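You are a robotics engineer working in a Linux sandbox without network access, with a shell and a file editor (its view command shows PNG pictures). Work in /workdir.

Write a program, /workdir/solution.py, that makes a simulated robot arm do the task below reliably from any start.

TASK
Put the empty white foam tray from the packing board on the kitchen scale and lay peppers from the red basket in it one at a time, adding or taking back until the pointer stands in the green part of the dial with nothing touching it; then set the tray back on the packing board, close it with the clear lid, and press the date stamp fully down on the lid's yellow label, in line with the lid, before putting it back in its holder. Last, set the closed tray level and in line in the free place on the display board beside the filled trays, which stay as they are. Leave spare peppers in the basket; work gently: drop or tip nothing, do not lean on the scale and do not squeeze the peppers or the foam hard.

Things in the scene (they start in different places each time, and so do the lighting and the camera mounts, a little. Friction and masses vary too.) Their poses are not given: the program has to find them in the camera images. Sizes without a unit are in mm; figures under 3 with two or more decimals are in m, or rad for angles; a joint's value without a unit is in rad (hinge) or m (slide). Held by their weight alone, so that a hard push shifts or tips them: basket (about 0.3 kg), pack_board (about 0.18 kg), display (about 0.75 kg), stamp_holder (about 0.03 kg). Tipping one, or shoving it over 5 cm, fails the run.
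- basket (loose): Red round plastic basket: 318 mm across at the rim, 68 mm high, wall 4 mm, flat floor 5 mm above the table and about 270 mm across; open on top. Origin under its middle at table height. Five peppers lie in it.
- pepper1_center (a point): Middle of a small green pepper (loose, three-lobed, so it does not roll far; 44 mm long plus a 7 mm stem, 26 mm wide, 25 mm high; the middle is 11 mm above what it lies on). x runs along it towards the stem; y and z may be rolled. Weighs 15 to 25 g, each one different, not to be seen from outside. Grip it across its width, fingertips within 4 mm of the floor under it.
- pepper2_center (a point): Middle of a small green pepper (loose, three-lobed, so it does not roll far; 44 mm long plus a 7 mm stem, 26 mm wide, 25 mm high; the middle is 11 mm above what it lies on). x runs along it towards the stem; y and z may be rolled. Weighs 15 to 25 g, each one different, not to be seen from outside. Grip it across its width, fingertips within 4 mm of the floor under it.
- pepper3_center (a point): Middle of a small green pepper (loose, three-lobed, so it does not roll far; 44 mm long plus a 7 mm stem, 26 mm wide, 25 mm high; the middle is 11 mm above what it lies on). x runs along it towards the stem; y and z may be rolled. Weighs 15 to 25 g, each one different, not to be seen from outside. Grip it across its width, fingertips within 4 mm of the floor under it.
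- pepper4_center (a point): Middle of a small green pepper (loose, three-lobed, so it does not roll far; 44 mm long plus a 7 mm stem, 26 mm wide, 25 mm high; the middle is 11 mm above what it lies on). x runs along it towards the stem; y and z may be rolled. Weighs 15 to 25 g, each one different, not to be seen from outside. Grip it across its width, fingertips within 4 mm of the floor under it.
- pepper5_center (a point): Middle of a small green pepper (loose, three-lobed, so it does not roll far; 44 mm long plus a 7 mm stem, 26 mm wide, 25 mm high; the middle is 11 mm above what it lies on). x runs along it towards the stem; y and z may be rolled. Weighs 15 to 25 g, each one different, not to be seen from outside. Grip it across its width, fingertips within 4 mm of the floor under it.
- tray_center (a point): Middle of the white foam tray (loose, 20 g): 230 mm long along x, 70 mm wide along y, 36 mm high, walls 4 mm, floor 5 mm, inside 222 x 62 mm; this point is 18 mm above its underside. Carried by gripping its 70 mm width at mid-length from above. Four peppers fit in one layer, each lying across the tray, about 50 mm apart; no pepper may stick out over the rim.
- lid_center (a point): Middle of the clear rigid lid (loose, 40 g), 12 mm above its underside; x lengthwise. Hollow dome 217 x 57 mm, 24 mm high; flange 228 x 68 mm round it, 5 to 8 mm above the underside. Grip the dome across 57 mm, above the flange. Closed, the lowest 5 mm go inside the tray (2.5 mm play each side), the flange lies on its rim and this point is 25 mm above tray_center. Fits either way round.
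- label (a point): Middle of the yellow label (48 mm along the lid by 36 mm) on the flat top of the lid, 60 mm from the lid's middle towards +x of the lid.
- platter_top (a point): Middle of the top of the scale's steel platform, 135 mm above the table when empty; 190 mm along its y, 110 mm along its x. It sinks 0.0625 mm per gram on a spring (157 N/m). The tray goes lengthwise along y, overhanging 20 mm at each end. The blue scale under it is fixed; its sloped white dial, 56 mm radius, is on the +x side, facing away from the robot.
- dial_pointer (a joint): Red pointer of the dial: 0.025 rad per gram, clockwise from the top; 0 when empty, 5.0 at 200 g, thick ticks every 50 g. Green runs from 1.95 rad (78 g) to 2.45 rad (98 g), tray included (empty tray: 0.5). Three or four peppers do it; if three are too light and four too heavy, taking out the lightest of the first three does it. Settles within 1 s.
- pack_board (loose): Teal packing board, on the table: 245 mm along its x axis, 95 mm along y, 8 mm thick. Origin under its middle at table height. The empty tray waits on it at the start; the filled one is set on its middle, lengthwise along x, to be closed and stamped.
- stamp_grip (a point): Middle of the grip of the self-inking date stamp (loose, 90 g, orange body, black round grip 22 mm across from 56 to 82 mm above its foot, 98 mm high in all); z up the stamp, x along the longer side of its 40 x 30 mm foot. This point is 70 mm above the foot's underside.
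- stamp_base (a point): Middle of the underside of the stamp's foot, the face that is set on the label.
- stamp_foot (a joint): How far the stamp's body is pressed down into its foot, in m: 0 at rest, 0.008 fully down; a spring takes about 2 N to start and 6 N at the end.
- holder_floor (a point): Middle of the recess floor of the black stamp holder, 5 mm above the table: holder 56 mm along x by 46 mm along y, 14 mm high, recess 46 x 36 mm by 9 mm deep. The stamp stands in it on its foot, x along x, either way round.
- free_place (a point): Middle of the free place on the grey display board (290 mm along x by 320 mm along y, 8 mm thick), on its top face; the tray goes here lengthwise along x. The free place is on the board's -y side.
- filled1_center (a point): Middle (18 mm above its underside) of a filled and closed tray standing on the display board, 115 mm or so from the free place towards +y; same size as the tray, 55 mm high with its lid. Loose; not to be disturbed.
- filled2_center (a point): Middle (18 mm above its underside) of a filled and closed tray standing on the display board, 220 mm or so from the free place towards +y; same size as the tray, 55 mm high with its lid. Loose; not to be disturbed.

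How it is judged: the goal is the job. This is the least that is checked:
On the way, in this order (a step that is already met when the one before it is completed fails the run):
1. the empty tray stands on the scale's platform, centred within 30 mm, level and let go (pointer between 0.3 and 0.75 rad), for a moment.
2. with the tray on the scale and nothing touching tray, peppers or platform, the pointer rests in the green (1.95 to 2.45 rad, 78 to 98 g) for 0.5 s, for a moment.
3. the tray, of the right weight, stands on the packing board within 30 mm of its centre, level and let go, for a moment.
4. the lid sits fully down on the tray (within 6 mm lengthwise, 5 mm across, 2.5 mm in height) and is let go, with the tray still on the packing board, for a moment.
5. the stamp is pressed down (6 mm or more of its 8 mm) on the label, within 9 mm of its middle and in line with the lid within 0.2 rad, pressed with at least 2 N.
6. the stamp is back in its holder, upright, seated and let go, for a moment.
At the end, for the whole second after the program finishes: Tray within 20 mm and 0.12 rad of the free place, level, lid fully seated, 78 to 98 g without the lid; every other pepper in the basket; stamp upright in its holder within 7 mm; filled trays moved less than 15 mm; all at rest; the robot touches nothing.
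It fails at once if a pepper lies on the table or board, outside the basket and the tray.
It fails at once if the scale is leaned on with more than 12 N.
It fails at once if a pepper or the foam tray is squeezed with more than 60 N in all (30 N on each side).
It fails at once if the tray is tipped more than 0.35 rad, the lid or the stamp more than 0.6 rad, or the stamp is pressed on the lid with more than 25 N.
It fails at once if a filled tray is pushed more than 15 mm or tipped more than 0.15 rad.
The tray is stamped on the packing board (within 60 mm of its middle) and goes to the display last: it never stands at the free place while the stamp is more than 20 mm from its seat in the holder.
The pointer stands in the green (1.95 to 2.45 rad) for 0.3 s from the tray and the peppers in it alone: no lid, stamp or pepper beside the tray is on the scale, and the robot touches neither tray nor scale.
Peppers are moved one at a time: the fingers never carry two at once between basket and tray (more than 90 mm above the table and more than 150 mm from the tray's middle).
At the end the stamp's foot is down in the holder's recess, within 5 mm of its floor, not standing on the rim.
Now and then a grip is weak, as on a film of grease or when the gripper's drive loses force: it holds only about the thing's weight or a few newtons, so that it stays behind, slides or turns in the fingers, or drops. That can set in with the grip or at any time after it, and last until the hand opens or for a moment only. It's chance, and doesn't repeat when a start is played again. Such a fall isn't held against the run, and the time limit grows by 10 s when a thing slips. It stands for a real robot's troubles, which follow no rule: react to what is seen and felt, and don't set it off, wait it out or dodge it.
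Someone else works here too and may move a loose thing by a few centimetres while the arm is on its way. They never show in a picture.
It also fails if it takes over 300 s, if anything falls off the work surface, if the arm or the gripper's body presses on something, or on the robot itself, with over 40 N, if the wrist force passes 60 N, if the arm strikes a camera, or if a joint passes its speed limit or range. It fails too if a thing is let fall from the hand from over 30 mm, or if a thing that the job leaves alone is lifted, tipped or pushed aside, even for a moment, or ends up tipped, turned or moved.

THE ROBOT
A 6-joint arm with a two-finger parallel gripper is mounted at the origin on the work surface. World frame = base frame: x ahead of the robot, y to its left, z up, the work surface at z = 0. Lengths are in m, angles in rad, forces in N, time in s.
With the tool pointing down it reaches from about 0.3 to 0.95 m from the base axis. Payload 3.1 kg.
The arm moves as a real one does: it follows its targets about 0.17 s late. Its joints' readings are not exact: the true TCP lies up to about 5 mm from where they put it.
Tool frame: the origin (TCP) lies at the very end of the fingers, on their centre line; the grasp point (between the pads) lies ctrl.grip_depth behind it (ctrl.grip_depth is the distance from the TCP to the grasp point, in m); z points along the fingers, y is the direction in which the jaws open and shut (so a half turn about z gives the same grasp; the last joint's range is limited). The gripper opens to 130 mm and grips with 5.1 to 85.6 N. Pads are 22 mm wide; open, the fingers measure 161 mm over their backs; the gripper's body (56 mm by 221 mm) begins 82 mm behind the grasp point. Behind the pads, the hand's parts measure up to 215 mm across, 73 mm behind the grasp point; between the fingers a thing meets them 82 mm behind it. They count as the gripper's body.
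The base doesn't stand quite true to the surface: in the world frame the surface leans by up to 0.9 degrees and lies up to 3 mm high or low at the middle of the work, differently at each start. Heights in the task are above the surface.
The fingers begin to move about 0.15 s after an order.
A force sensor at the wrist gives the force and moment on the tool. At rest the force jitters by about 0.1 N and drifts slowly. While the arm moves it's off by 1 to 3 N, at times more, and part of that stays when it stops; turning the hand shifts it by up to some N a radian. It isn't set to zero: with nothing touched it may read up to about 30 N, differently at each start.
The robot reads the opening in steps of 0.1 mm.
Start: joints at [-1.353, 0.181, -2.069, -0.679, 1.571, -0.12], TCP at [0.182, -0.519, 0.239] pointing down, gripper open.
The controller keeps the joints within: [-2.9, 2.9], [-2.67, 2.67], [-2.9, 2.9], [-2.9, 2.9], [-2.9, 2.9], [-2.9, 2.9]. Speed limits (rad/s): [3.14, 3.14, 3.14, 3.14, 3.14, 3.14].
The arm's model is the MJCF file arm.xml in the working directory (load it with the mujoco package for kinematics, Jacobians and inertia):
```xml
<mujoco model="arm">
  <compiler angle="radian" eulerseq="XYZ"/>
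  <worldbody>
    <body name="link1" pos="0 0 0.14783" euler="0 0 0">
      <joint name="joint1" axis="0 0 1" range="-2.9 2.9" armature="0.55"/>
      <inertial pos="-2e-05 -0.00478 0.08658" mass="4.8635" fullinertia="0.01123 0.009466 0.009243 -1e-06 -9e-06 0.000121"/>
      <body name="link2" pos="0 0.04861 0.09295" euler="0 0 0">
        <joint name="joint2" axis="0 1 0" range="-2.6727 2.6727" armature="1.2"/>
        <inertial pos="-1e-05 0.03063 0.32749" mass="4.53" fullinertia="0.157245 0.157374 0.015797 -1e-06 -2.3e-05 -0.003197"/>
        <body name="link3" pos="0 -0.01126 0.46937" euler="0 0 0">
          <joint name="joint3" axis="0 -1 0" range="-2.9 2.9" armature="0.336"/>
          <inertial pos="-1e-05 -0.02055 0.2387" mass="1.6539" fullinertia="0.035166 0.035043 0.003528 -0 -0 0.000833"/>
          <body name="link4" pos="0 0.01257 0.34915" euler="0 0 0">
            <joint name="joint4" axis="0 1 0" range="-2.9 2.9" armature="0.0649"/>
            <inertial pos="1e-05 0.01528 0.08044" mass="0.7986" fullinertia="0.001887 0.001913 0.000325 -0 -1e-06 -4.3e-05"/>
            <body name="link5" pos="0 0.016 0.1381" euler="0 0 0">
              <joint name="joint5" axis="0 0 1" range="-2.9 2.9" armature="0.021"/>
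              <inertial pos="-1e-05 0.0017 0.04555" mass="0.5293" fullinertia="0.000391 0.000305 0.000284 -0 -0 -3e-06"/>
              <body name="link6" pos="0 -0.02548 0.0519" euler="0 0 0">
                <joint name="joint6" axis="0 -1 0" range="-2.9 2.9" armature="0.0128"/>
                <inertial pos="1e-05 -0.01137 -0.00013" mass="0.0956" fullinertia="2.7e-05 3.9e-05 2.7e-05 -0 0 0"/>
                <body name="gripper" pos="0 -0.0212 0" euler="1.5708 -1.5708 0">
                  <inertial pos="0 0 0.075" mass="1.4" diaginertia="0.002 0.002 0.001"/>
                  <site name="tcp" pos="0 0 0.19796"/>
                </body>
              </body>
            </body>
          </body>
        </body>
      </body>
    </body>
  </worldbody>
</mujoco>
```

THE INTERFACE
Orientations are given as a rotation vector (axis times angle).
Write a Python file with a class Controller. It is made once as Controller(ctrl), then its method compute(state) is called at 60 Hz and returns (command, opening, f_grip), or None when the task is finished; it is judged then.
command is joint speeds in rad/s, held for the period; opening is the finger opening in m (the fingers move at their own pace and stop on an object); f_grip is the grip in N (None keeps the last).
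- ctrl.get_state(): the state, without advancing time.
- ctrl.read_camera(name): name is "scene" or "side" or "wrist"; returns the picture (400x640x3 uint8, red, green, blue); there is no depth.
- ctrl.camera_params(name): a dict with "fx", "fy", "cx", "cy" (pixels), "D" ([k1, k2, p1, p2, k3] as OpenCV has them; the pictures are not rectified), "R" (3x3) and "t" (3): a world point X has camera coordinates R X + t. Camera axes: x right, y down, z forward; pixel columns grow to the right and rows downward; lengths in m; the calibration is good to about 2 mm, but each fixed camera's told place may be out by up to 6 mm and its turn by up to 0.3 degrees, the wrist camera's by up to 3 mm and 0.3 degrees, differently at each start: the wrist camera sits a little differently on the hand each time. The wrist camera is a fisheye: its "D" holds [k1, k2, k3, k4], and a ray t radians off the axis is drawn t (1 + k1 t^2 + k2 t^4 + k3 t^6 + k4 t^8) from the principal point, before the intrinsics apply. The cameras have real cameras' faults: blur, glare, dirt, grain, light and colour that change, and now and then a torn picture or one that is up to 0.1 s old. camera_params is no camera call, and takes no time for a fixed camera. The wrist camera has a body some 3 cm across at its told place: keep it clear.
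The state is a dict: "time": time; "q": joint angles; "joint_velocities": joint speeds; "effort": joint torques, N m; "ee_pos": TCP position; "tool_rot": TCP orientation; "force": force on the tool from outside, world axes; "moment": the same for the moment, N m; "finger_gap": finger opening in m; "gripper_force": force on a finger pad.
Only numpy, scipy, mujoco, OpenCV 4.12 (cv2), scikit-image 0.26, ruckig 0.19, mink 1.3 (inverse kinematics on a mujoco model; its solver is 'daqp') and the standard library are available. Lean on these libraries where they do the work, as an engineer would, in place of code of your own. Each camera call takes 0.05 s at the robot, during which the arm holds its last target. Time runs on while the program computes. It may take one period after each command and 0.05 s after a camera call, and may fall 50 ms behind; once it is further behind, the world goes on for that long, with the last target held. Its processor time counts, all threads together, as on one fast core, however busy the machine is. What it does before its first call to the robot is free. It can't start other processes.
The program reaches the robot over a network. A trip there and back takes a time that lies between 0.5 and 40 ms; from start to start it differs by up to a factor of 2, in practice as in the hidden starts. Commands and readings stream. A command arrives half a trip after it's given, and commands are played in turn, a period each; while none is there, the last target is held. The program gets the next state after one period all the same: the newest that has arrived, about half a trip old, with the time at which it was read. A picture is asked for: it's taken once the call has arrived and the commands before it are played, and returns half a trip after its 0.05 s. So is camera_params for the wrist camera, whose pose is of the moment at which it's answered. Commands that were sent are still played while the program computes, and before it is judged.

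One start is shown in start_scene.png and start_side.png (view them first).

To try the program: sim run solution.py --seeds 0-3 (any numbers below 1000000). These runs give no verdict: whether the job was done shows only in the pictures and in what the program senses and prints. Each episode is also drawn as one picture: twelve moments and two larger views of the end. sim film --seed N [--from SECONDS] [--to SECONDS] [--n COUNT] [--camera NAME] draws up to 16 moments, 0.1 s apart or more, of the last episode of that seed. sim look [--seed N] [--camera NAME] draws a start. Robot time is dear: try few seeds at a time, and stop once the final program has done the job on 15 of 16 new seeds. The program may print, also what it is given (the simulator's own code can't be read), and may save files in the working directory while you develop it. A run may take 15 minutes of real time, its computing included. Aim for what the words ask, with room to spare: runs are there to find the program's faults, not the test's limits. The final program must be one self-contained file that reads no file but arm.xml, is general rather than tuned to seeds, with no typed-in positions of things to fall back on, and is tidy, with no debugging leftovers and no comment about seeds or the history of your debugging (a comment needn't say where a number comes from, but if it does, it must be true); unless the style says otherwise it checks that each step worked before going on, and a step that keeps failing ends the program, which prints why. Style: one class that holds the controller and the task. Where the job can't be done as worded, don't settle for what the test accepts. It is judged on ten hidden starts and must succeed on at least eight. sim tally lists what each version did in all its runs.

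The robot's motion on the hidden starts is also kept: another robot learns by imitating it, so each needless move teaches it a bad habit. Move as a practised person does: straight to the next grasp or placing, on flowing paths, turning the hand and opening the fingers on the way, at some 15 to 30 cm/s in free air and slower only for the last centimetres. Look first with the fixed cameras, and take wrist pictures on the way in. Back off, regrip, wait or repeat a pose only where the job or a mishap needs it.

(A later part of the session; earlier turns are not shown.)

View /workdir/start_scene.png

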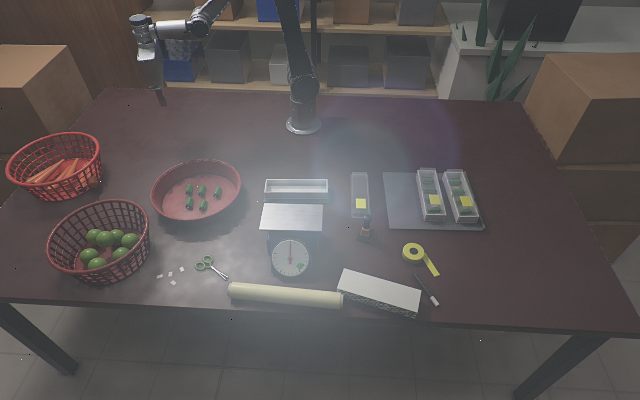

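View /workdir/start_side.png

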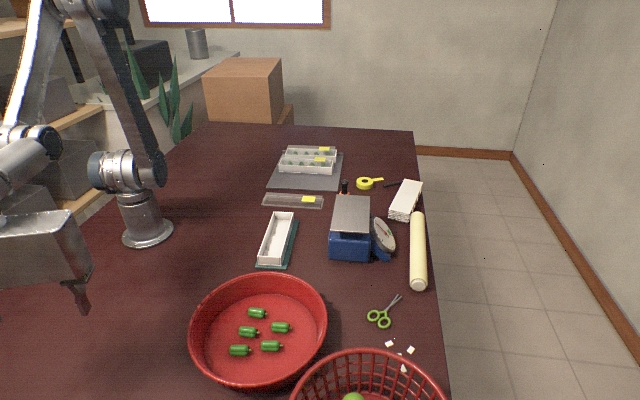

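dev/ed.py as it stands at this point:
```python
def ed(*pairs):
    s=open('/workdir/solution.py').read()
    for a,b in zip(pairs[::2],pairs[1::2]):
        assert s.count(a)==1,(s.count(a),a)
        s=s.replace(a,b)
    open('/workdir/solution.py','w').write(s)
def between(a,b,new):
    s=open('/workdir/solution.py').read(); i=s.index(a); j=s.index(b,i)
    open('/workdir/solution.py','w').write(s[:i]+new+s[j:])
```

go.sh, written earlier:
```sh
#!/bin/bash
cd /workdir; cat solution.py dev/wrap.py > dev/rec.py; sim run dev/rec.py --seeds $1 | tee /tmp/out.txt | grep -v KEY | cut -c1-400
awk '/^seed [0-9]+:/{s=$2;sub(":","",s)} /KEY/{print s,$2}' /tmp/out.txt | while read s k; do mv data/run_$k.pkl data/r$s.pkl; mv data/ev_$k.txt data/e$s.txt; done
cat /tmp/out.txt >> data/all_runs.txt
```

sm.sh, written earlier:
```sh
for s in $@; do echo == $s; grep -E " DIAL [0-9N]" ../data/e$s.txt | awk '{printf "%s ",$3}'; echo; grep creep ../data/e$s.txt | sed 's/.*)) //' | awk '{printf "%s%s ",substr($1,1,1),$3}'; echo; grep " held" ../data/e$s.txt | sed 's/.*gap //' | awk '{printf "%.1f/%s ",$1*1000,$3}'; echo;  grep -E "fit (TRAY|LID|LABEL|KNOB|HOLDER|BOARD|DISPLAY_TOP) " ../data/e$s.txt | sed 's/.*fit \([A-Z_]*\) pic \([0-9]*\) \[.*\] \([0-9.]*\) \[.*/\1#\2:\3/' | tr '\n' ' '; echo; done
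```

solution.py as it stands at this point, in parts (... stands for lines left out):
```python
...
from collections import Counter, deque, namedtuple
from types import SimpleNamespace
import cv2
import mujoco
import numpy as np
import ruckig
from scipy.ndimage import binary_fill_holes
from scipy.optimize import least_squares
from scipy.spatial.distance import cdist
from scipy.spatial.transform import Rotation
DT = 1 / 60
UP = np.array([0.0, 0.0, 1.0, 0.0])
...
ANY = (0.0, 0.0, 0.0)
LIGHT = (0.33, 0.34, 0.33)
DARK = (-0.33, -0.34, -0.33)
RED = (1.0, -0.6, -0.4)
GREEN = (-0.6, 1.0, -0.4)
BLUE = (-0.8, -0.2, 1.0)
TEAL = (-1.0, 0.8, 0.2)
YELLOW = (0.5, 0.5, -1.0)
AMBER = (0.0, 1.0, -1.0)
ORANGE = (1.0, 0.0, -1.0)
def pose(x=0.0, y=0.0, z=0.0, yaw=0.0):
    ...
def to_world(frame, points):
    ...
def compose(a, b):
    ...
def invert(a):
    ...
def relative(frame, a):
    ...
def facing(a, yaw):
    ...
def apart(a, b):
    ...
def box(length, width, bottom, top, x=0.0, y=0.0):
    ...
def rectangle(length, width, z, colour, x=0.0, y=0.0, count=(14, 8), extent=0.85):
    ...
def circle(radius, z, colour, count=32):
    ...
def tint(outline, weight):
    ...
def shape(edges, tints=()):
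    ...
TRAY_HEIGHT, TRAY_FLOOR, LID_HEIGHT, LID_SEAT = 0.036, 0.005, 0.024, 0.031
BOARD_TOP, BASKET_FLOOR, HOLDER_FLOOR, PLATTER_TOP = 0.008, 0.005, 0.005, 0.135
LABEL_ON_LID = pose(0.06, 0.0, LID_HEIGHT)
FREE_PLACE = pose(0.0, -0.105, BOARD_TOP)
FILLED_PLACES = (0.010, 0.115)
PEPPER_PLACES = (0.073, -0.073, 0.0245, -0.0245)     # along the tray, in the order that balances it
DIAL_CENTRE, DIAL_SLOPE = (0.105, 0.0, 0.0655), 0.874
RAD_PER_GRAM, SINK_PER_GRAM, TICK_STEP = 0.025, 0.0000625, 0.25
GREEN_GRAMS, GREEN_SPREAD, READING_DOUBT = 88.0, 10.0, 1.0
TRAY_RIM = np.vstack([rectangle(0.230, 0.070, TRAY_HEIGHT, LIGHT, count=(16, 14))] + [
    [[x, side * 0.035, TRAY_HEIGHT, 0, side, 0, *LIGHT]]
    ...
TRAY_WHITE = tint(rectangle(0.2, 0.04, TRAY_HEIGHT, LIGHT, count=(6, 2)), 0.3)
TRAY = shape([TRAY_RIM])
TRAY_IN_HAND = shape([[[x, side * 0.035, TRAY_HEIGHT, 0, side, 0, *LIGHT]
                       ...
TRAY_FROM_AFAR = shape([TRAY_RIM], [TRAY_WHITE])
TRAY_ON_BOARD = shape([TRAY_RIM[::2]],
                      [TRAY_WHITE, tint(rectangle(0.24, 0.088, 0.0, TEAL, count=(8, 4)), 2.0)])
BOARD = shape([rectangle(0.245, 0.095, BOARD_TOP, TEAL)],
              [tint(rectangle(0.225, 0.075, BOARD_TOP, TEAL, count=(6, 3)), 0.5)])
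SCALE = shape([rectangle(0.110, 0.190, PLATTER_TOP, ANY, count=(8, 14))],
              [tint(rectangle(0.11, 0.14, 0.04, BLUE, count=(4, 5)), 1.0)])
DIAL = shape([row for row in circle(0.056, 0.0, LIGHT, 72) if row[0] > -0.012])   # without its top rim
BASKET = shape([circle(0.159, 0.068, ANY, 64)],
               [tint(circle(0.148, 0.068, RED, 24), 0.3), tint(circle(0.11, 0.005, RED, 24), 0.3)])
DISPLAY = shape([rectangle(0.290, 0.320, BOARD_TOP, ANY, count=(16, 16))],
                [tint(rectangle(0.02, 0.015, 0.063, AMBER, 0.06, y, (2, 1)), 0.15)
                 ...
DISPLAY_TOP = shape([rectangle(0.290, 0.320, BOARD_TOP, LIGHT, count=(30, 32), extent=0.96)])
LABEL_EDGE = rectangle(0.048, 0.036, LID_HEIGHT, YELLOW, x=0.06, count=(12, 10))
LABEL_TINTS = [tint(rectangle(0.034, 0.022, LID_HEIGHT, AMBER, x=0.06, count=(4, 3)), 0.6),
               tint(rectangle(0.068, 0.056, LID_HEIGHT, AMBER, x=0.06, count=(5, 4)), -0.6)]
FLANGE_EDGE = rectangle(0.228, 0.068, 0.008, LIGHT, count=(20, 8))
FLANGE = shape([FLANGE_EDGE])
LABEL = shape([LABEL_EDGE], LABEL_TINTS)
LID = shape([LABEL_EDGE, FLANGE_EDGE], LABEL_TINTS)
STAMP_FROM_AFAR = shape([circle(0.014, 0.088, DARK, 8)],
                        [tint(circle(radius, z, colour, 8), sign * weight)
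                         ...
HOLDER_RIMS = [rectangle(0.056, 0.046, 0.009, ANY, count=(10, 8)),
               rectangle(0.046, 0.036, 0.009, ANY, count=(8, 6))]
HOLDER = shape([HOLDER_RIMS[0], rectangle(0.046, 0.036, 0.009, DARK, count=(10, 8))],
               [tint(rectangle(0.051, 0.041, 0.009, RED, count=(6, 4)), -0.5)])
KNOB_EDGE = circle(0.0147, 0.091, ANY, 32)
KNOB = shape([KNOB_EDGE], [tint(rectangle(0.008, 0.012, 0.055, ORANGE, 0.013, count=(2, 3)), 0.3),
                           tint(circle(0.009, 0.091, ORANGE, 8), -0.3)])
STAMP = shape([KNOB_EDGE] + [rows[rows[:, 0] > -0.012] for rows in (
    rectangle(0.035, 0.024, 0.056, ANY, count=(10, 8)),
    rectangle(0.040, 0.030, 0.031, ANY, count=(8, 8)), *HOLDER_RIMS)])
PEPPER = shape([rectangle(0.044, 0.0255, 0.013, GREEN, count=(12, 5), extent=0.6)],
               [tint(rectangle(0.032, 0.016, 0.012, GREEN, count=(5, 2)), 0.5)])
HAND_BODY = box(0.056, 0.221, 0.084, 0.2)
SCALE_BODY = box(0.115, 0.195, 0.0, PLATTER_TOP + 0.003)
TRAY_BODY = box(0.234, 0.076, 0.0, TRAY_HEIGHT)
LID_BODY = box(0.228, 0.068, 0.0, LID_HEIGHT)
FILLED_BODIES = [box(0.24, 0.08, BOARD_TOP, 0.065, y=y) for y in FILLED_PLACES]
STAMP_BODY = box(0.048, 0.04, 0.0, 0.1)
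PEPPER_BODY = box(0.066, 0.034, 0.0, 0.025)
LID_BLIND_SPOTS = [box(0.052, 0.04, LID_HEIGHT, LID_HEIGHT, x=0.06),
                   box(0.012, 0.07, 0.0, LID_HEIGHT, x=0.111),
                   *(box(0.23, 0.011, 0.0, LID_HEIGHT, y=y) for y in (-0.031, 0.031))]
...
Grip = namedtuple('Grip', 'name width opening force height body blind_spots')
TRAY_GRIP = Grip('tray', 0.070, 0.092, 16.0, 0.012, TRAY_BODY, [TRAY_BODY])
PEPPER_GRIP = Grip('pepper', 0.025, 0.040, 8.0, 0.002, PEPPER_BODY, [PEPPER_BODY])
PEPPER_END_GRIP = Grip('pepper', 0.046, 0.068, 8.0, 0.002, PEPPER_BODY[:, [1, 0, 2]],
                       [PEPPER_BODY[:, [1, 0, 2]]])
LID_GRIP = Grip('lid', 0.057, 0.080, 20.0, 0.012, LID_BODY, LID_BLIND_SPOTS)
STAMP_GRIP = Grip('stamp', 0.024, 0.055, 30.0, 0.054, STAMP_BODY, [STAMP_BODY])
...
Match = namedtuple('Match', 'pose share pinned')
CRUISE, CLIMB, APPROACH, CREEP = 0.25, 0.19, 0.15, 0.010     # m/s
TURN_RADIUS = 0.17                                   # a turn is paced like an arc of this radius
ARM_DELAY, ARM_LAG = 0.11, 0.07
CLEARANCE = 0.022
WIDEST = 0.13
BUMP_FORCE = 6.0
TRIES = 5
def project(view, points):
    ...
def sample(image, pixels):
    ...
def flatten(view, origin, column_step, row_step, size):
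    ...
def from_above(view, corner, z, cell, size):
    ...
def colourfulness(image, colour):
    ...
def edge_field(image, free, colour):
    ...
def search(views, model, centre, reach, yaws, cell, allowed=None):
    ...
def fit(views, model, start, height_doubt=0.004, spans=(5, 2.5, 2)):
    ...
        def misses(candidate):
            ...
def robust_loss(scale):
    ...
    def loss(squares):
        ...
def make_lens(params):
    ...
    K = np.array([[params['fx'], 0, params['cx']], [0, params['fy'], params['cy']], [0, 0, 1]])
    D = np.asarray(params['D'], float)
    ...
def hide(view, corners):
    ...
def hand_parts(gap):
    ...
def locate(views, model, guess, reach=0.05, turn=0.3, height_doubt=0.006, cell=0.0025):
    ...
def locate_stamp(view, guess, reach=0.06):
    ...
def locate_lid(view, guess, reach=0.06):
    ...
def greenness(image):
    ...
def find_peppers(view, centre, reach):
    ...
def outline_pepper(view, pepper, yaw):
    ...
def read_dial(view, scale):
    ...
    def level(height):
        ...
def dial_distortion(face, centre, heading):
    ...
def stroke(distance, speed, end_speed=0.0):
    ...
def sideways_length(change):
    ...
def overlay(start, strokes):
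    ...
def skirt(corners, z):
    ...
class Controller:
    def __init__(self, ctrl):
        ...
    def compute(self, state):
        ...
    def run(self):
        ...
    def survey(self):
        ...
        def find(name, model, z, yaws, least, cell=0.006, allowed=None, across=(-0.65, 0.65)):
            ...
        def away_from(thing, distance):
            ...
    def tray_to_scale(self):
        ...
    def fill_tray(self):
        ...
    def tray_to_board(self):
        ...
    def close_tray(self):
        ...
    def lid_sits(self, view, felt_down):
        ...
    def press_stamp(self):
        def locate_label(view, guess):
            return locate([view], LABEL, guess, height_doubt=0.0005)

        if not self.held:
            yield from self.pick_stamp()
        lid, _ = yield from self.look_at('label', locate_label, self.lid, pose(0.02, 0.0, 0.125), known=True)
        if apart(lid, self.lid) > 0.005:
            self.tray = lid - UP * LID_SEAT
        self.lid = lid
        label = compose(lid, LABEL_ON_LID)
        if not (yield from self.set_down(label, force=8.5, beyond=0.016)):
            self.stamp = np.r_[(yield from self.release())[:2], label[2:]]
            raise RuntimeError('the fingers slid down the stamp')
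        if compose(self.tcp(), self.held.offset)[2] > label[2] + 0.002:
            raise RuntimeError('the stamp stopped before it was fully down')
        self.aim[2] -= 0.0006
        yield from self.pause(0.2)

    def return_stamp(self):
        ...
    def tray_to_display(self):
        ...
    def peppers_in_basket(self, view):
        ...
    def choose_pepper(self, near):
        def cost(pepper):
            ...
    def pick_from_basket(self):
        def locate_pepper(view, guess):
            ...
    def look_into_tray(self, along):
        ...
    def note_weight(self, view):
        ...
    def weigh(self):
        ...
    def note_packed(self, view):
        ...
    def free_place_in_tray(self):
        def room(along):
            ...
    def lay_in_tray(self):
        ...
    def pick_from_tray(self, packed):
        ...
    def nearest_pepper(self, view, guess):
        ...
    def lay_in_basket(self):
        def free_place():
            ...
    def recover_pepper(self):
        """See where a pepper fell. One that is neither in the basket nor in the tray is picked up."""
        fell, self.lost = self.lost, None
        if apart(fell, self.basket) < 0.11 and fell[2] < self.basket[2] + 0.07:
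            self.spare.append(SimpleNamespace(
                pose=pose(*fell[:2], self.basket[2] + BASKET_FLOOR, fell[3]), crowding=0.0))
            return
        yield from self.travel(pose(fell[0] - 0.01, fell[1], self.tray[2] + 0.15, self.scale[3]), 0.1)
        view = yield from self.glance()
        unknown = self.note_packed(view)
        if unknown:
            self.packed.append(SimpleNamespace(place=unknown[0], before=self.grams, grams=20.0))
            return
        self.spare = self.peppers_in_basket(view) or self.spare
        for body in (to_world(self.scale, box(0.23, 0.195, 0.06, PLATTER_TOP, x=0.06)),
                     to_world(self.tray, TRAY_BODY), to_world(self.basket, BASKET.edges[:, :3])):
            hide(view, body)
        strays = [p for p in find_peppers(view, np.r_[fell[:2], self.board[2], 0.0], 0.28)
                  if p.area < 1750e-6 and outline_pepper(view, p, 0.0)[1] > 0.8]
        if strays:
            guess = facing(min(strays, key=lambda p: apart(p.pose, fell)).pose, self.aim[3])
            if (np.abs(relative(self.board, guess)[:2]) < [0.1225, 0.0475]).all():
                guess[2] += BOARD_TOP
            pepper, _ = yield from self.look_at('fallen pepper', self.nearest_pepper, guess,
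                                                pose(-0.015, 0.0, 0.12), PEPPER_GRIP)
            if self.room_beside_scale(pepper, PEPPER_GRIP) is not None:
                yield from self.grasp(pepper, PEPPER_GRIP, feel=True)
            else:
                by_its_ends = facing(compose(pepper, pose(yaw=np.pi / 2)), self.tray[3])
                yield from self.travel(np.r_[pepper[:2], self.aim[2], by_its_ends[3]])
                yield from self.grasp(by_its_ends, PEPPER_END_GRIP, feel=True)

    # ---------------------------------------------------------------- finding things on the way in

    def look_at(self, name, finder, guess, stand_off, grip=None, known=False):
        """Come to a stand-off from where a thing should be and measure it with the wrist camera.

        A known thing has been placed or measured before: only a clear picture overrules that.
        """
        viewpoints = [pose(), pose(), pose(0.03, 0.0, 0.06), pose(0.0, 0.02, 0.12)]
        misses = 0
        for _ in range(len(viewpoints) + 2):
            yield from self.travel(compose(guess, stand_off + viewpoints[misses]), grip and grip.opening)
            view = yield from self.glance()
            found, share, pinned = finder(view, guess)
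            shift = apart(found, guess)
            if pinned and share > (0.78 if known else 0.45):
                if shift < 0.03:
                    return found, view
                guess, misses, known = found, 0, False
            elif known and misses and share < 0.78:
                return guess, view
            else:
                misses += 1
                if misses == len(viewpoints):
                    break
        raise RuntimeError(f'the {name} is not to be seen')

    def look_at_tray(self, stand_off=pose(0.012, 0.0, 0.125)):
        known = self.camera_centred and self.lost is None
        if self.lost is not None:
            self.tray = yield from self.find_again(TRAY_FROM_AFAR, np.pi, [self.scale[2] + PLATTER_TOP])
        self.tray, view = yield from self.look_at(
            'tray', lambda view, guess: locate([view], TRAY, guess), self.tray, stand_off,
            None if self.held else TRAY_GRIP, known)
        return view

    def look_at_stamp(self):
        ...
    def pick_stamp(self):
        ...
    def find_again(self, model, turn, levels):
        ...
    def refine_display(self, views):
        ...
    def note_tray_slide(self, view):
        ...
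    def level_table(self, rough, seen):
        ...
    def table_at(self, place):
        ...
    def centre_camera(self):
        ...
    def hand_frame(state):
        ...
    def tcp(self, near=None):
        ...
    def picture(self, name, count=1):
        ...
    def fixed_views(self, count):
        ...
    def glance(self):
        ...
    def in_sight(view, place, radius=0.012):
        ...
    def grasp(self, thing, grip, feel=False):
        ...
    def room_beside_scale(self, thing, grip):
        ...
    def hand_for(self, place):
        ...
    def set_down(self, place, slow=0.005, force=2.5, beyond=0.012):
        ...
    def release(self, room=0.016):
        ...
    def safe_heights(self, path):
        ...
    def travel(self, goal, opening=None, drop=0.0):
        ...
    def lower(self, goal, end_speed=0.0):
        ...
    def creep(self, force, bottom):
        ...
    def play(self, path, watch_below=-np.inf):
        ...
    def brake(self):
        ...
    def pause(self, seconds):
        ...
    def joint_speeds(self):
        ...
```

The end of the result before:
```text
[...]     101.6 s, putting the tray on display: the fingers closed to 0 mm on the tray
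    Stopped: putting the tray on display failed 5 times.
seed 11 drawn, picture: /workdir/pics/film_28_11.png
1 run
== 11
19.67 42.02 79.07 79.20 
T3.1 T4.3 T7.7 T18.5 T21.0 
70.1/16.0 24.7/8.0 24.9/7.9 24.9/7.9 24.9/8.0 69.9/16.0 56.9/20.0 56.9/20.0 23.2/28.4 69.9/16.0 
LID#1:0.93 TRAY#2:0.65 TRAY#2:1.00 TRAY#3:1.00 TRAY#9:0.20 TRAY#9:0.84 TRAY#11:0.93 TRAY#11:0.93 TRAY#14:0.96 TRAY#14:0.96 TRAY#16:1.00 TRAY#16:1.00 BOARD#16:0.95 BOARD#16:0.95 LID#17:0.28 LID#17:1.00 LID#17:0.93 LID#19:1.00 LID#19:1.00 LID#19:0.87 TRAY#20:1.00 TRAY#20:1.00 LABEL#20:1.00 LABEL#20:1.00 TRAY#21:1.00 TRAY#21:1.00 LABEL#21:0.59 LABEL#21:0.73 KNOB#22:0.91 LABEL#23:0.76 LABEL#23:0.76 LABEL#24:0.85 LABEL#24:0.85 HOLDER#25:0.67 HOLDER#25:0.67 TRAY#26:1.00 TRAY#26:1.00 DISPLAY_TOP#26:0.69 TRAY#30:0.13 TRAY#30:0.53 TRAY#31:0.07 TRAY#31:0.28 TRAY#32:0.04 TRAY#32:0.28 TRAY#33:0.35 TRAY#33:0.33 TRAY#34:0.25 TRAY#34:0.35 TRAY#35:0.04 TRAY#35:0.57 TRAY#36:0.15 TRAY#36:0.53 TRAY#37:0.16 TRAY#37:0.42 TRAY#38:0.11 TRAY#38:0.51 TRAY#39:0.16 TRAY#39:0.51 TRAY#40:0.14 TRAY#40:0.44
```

```bash
cd /workdir/dev; grep -vE "fit DIAL|BASKET|search DIAL" ../data/e11.txt | awk '($1>12&&$1<21)||($1>38&&$1<46)||($1>52&&$1<60)||($1>66&&$1<88)' | cut -c1-140; python rv.py 11 "[6,7,8,13,14,18,19,25,29,30,33,36]"
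```

View /workdir/pics/a.png

```text
 12.11  creep (2.0, np.float64(-0.010577495698167518)) True went 3.1 err [-0.4204  0.3752 -1.3687 -5.935 ]
 12.69  held [ 0.001 -0.    -0.002  0.   ] gap 0.0247 F 8.0 err [-0.8341  0.6389 -0.9647 -0.8453] z 0.0063
 15.34   search PEPPER [ 0.6542 -0.0755 -0.0023  2.8235] -> [ 0.6497 -0.0695 -0.0023  2.5235] 1.20
 15.34   fit PEPPER pic 6 [ 0.6485 -0.0665 -0.0023  2.4798] 1.00 [ 5. 12.]
 16.87   search PEPPER [ 0.6618 -0.0747 -0.0023  1.322 ] -> [ 0.6528 -0.0732 -0.0023 -0.178 ] 0.71
 16.87   fit PEPPER pic 7 [ 0.6534 -0.0733 -0.0023 -0.2139] 0.29 [2. 8.]
 19.30 GRASP pepper [ 0.654  -0.0734 -0.0023 -1.7847]
 38.01  held [-0.0003 -0.     -0.0015  0.    ] gap 0.0249 F 8.0 err [ 0.5889  0.6685 -0.5112 -0.6133] z 0.0063
 42.53   search TRAY [ 0.6492 -0.0134  0.1306 -1.879 ] -> [ 0.6492 -0.0134  0.1306 -1.879 ] 0.68
 42.53   fit TRAY pic 14 [ 0.6488 -0.0135  0.1295 -1.8788] 0.96 [20. 30.]
 42.53   fit TRAY pic 14 [ 0.6488 -0.0135  0.1295 -1.8788] 0.96 [20. 30.]
 42.53   DIAL 79.07
 42.84   DIAL 79.20
 44.71   search TRAY [ 0.6488 -0.0135  0.1295 -1.8788] -> [ 0.6513 -0.011   0.1295 -1.8788] 0.77
 44.71   fit TRAY pic 16 [ 0.6516 -0.0116  0.1303 -1.88  ] 1.00 [14. 30.]
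 44.71   fit TRAY pic 16 [ 0.6516 -0.0116  0.1303 -1.8801] 1.00 [14. 30.]
 44.71   search BOARD [ 0.4557  0.     -0.0023 -1.5348] -> [ 0.4532  0.005  -0.0023 -1.4848] 1.35
 44.71   fit BOARD pic 16 [ 0.4516  0.0077 -0.0028 -1.4658] 0.95 [14. 27.]
 44.71   fit BOARD pic 16 [ 0.4516  0.0077 -0.0028 -1.466 ] 0.95 [14. 27.]
 44.71 GRASP tray [ 0.6516 -0.0116  0.1303 -1.88  ]
 52.91  held [-0.0009 -0.     -0.0121 -0.    ] gap 0.0569 F 20.0 err [0.8959 0.3939 0.0539 1.3936] z -0.0003
 55.29   search LID [ 0.6051  0.2564  0.0047 -0.1516] -> [ 0.6081  0.2624  0.0047 -0.0532] 1.74
 55.29   search LID [ 0.6051  0.2564  0.0414 -0.1516] -> [ 0.6051  0.2564  0.0414 -0.0532] 1.43
 56.76   search LID [ 0.6081  0.2624  0.0047 -0.0532] -> [ 0.6056  0.2624  0.0047 -0.0532] 1.66
 56.76   fit LID pic 19 [ 0.6069  0.2632  0.0021 -0.0792] 1.00 [28. 58.]
 56.76   fit LID pic 19 [ 0.6069  0.2632  0.0021 -0.0794] 1.00 [28. 58.]
 56.76   fit FLANGE pic 19 [ 0.6071  0.2631  0.     -0.0791] 1.00 [ 8. 34.]
 56.76   fit LID pic 19 [ 0.6071  0.2632  0.     -0.079 ] 0.87 [19. 56.]
 56.76 GRASP lid [ 0.6071  0.2632  0.     -0.079 ]
 58.20  held [ 0.0007  0.     -0.0118  0.    ] gap 0.0569 F 20.0 err [-0.6788  0.0411 -0.2236 -1.5271] z 0.0000
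 66.08   search KNOB [0.45   0.2397 0.0047 0.    ] -> [0.4485 0.2427 0.0047 0.    ] 1.27
 66.08   fit KNOB pic 22 [0.4491 0.2428 0.0047 0.0028] 0.91 [15. 14.]
 66.08   search STAMP [0.4491 0.2428 0.0017 0.    ] -> [0.4479 0.2428 0.0017 0.2504] 0.53
 66.08   search STAMP [0.4491 0.2428 0.0047 0.    ] -> [0.4503 0.2428 0.0047 0.2504] 0.55
 66.08   search STAMP [0.4491 0.2428 0.0077 0.    ] -> [0.4503 0.2428 0.0077 0.2504] 0.56
 66.08   fit STAMP pic 22 [0.4507 0.243  0.0072 0.2405] 0.57 [30. 37.]
 66.08 GRASP stamp [0.4491 0.2428 0.0047 0.2405]
 67.47  held [-0.0003  0.     -0.0537  0.    ] gap 0.0232 F 28.4 err [ 0.3649 -0.185  -0.2829 -0.8967] z 0.0047
 69.52   search LABEL [ 0.4505  0.0082  0.0364 -1.4532] -> [ 0.4505  0.0057  0.0364 -1.4532] 1.71
 69.52   fit LABEL pic 23 [ 0.4509  0.0083  0.0365 -1.4607] 0.76 [10. 16.]
 69.52   fit LABEL pic 23 [ 0.4509  0.0083  0.0365 -1.4601] 0.76 [10. 16.]
 69.59   search LABEL [ 0.4505  0.0082  0.0364 -1.4532] -> [ 0.4505  0.0057  0.0364 -1.4532] 1.71
 69.59   fit LABEL pic 24 [ 0.4506  0.0083  0.0365 -1.4569] 0.85 [10. 19.]
 69.59   fit LABEL pic 24 [ 0.4506  0.0083  0.0365 -1.4568] 0.85 [10. 19.]
 72.66  creep (8.5, np.float64(0.098189452615368)) True went 18.5 err [ 0.3537  0.5381 -0.5413  0.9136]
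 75.03   search HOLDER [0.4492 0.2425 0.0047 0.2396] -> [0.4492 0.2425 0.0047 0.2396] 0.67
 75.03   fit HOLDER pic 25 [0.4494 0.2435 0.0045 0.2324] 0.67 [14. 21.]
 75.03   fit HOLDER pic 25 [0.4494 0.2435 0.0045 0.2324] 0.67 [14. 21.]
 78.45  creep (2.5, np.float64(0.04637141224666902)) True went 21.0 err [ 0.3074  0.1596 -0.5344  0.0202]
 78.45 RELEASE stamp [-0.0003  0.     -0.0537  0.    ] err [ 0.3074  0.1596 -0.5344  0.0202]
 78.75  at [ 0.449   0.2429 -0.0048  0.2396]
 81.05   search TRAY [ 0.4516  0.0074  0.005  -1.4671] -> [ 0.4516  0.0074  0.005  -1.4671] 0.77
 81.05   fit TRAY pic 26 [ 0.4516  0.0075  0.0053 -1.4665] 1.00 [14. 32.]
 81.05   fit TRAY pic 26 [ 0.4516  0.0075  0.0053 -1.4665] 1.00 [14. 32.]
 81.05   fit DISPLAY_TOP pic 26 [ 0.4273  0.5084 -0.0012  0.0002] 0.69 [29. 15.]
 81.05 GRASP tray [ 0.4516  0.0075  0.0053 -1.4665]
 82.56  held [ 0.0001 -0.     -0.0121  0.    ] gap 0.0699 F 16.0 err [ 0.097   0.1188  0.0848 -0.221 ] z 0.0053
 82.56   search DISPLAY [ 0.4273  0.5084 -0.0003  0.0002] -> [ 0.4298  0.4959 -0.0003  0.0002] 0.95
 82.56   fit DISPLAY pic 28 [ 0.4283  0.4996 -0.0025  0.0015] 0.79 [52. 49.]
 82.56   fit DISPLAY pic 28 [ 0.4283  0.4996 -0.0025  0.0014] 0.79 [52. 49.]
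 85.66   search TRAY_FROM_AFAR [ 0.4383  0.2052  0.0047 -0.728 ] -> [ 0.3543  0.1152  0.0047 -2.1188] 0.71
 85.66   search TRAY_FROM_AFAR [ 0.4383  0.2052  0.1327 -0.728 ] -> [0.3783 0.1002 0.1327 0.1012] 0.66
 87.62   search TRAY [ 0.3543  0.1152  0.0047 -2.1188] -> [ 0.3418  0.1627  0.0047 -1.8188] 0.44
 87.62   fit TRAY pic 30 [ 0.3537  0.1107  0.005  -2.1057] 0.13 [1. 5.]
 87.62   fit TRAY pic 30 [ 0.3412  0.1615  0.004  -1.7764] 0.53 [14.  5.]
```

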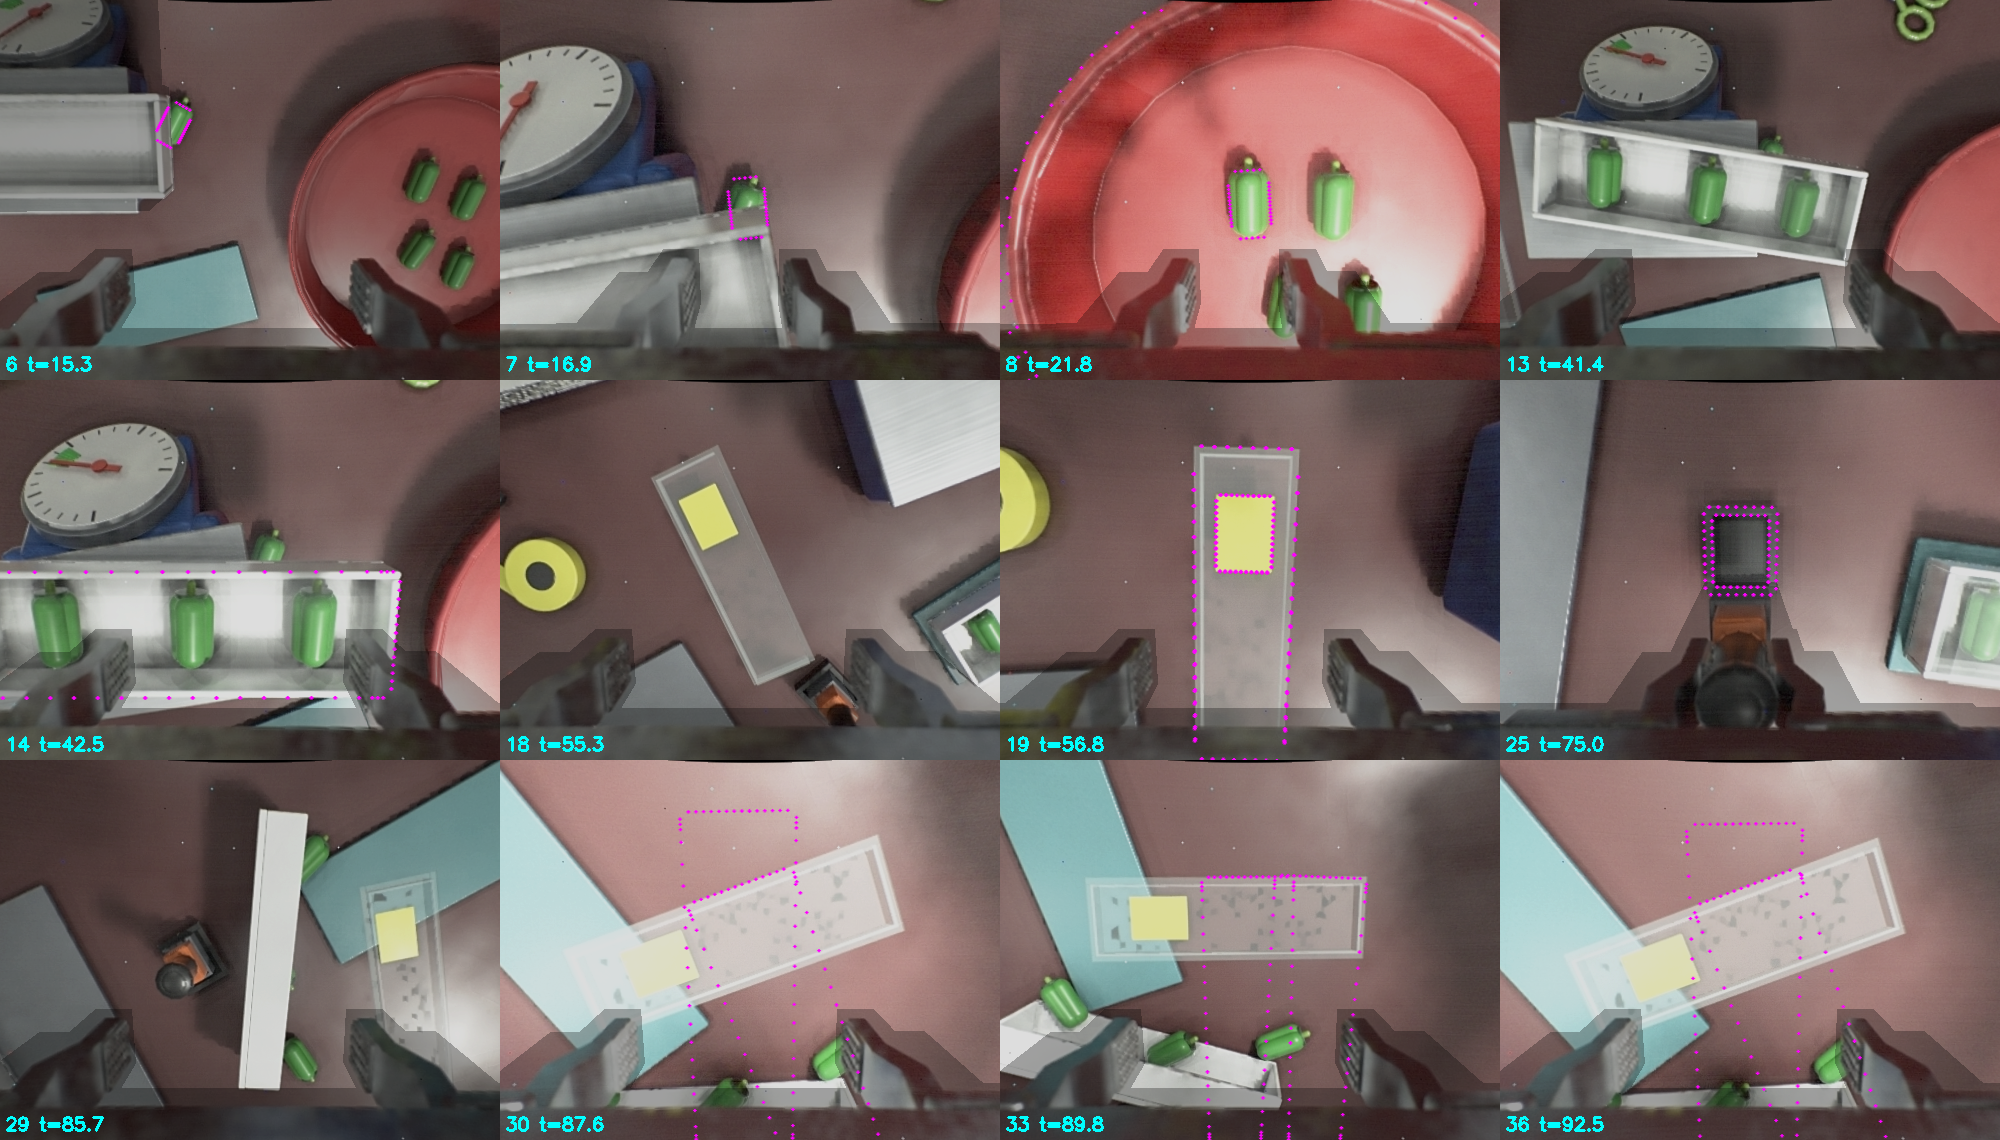

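```bash
cd /workdir/dev; python - <<'E'
from ed import *
ed("""            yield from self.travel(compose(guess, stand_off + viewpoints[misses]), grip and grip.opening)
""","""            goal = compose(guess, stand_off + viewpoints[misses])
            goal[2] = max(goal[2], *self.safe_heights([goal]))
            yield from self.travel(goal, grip and grip.opening)
""",
"grip=None, known=False):","grip=None, least=0.5, known=False):",
"        A known thing has been placed or measured before: only a clear picture overrules that.","        A match needs the least share. A known thing has been placed or measured before, and\n        keeps that pose if glare hides it.",
"share > (0.78 if known else 0.45)","share > least","known and misses and share < 0.78","known and misses and share < least",
"None if self.held else TRAY_GRIP, known)","None if self.held else TRAY_GRIP, 0.78 if known else 0.65, known)",
"pose(0.02, 0.0, 0.125), known=True)","pose(0.02, 0.0, 0.125),\n                                         least=0.7, known=True)",
"""            if (np.abs(relative(self.board, guess)""","""            self.lost = guess
            if (np.abs(relative(self.board, guess)""",
"""                yield from self.grasp(by_its_ends, PEPPER_END_GRIP, feel=True)
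""","""                yield from self.grasp(by_its_ends, PEPPER_END_GRIP, feel=True)
            self.lost = None
""")
E
echo "{}" > inject.txt; ./go.sh 12-19 | grep -v drawn; bash sm.sh 12 13 14 15 16 17 18 19 | grep -v "#"
```

```text
seed 12: ran (91.77 s, 0.97 s of it while the program computed)
  peaks (forces smoothed over 0.04 s; joint_speed as a share of its limit): {'wrist_N': 17.2, 'joint_speed': 0.49}
  printed:
    59.9 s, closing the tray: the lid slipped from the fingers
    Done: 84.2 g with 3 peppers, closed, stamped and on display.
seed 13: ran (72.03 s, 0.56 s of it while the program computed)
  peaks (forces smoothed over 0.04 s; joint_speed as a share of its limit): {'wrist_N': 13.32, 'joint_speed': 0.48}; upsets: ['lid was moved 32 mm at 7.0 s']
  printed:
    Done: 83.7 g with 3 peppers, closed, stamped and on display.
seed 14: ran (88.02 s, 0.63 s of it while the program computed)
  peaks (forces smoothed over 0.04 s; joint_speed as a share of its limit): {'wrist_N': 14.09, 'joint_speed': 0.57}
  printed:
    Done: 83.7 g with 3 peppers, closed, stamped and on display.
seed 15: ran (80.55 s, 0.97 s of it while the program computed)
  peaks (forces smoothed over 0.04 s; joint_speed as a share of its limit): {'wrist_N': 12.14, 'joint_speed': 0.47}
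  printed:
    Done: 92.1 g with 4 peppers, closed, stamped and on display.
seed 16: ran (81.42 s, 0.49 s of it while the program computed)
  peaks (forces smoothed over 0.04 s; joint_speed as a share of its limit): {'wrist_N': 12.85, 'joint_speed': 0.45}; upsets: ['lid was moved 20 mm at 5.8 s']
  printed:
    Done: 95.3 g with 4 peppers, closed, stamped and on display.
seed 17: ran (74.66 s, 0.65 s of it while the program computed)
  peaks (forces smoothed over 0.04 s; joint_speed as a share of its limit): {'wrist_N': 12.61, 'joint_speed': 0.48}
  printed:
    36.2 s, putting the tray on the packing board: the tray slipped from the fingers
    Done: 80.0 g with 3 peppers, closed, stamped and on display.
seed 18: ran (72.07 s, 0.65 s of it while the program computed)
  peaks (forces smoothed over 0.04 s; joint_speed as a share of its limit): {'wrist_N': 11.91, 'joint_speed': 0.48}; upsets: ['lid was moved 35 mm at 39.1 s']
  printed:
    Done: 84.9 g with 3 peppers, closed, stamped and on display.
seed 19: ran (89.5 s, 0.72 s of it while the program computed)
  peaks (forces smoothed over 0.04 s; joint_speed as a share of its limit): {'wrist_N': 13.6, 'joint_speed': 0.49}
  printed:
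    Done: 81.3 g with 3 peppers, closed, stamped and on display.
8 run
== 12
19.77 39.15 59.89 77.74 77.79 77.77 102.37 102.37 84.17 84.21 
T5.2 T3.3 T7.0 T6.3 T8.0 T12.1 T10.9 
70.1/15.9 25.0/7.9 25.0/8.1 25.0/8.0 25.0/8.7 25.0/8.0 70.1/16.0 56.8/20.0 56.8/20.0 25.9/30.0 70.1/15.9 
== 13
19.84 42.78 59.61 83.69 83.75 
T6.0 T6.4 T7.3 T11.1 T12.2 T6.1 
69.9/16.0 25.0/7.9 25.2/8.0 25.0/8.0 69.9/16.0 56.8/20.0 23.0/28.5 69.9/16.0 
== 14
19.53 43.47 59.75 76.82 76.76 76.78 100.16 100.21 83.55 83.73 
T2.6 T5.0 T3.6 T7.5 T13.1 T12.1 T6.0 
70.1/15.9 24.9/8.0 25.0/7.9 25.0/7.9 25.0/8.0 24.9/7.9 69.9/16.0 56.8/20.0 22.5/28.3 70.1/16.0 
== 15
19.62 37.40 59.19 76.37 76.39 76.22 92.10 92.08 
T6.4 T7.2 T6.6 T14.2 T12.0 T2.8 
69.9/16.0 24.9/8.0 25.0/8.0 24.9/8.0 25.0/8.0 69.9/16.0 56.8/20.0 23.6/28.6 69.9/16.0 
== 16
19.79 36.41 59.30 75.00 75.01 75.10 95.27 95.30 
T5.2 T4.7 T7.3 T12.1 T13.3 T7.2 
69.9/16.0 24.9/8.0 24.9/8.0 24.9/8.0 24.9/8.0 69.9/16.0 56.8/20.0 23.9/28.5 69.9/16.2 
== 17
19.78 38.93 59.88 79.96 79.99 
T7.2 T5.1 T7.6 T13.5 T12.0 T5.2 
69.9/16.0 25.0/8.0 25.2/8.0 25.2/8.0 70.1/16.0 69.9/16.0 56.8/20.0 23.3/28.6 69.9/16.0 
== 18
19.61 41.98 63.82 84.84 84.94 
T5.4 T5.1 T6.6 T16.0 T12.0 T7.8 
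70.1/15.9 24.9/7.9 24.9/8.0 24.9/8.0 70.1/15.9 56.8/20.0 22.6/28.2 70.1/15.9 
== 19
19.50 39.83 54.92 74.26 74.42 74.46 97.12 97.07 81.08 81.27 
T3.5 T6.8 T5.0 T5.9 T8.5 T12.2 T10.8 
70.1/15.9 24.9/8.0 25.0/8.0 25.2/7.9 24.9/8.0 24.7/8.3 70.1/16.0 56.8/20.0 24.7/28.7 70.1/16.0
```

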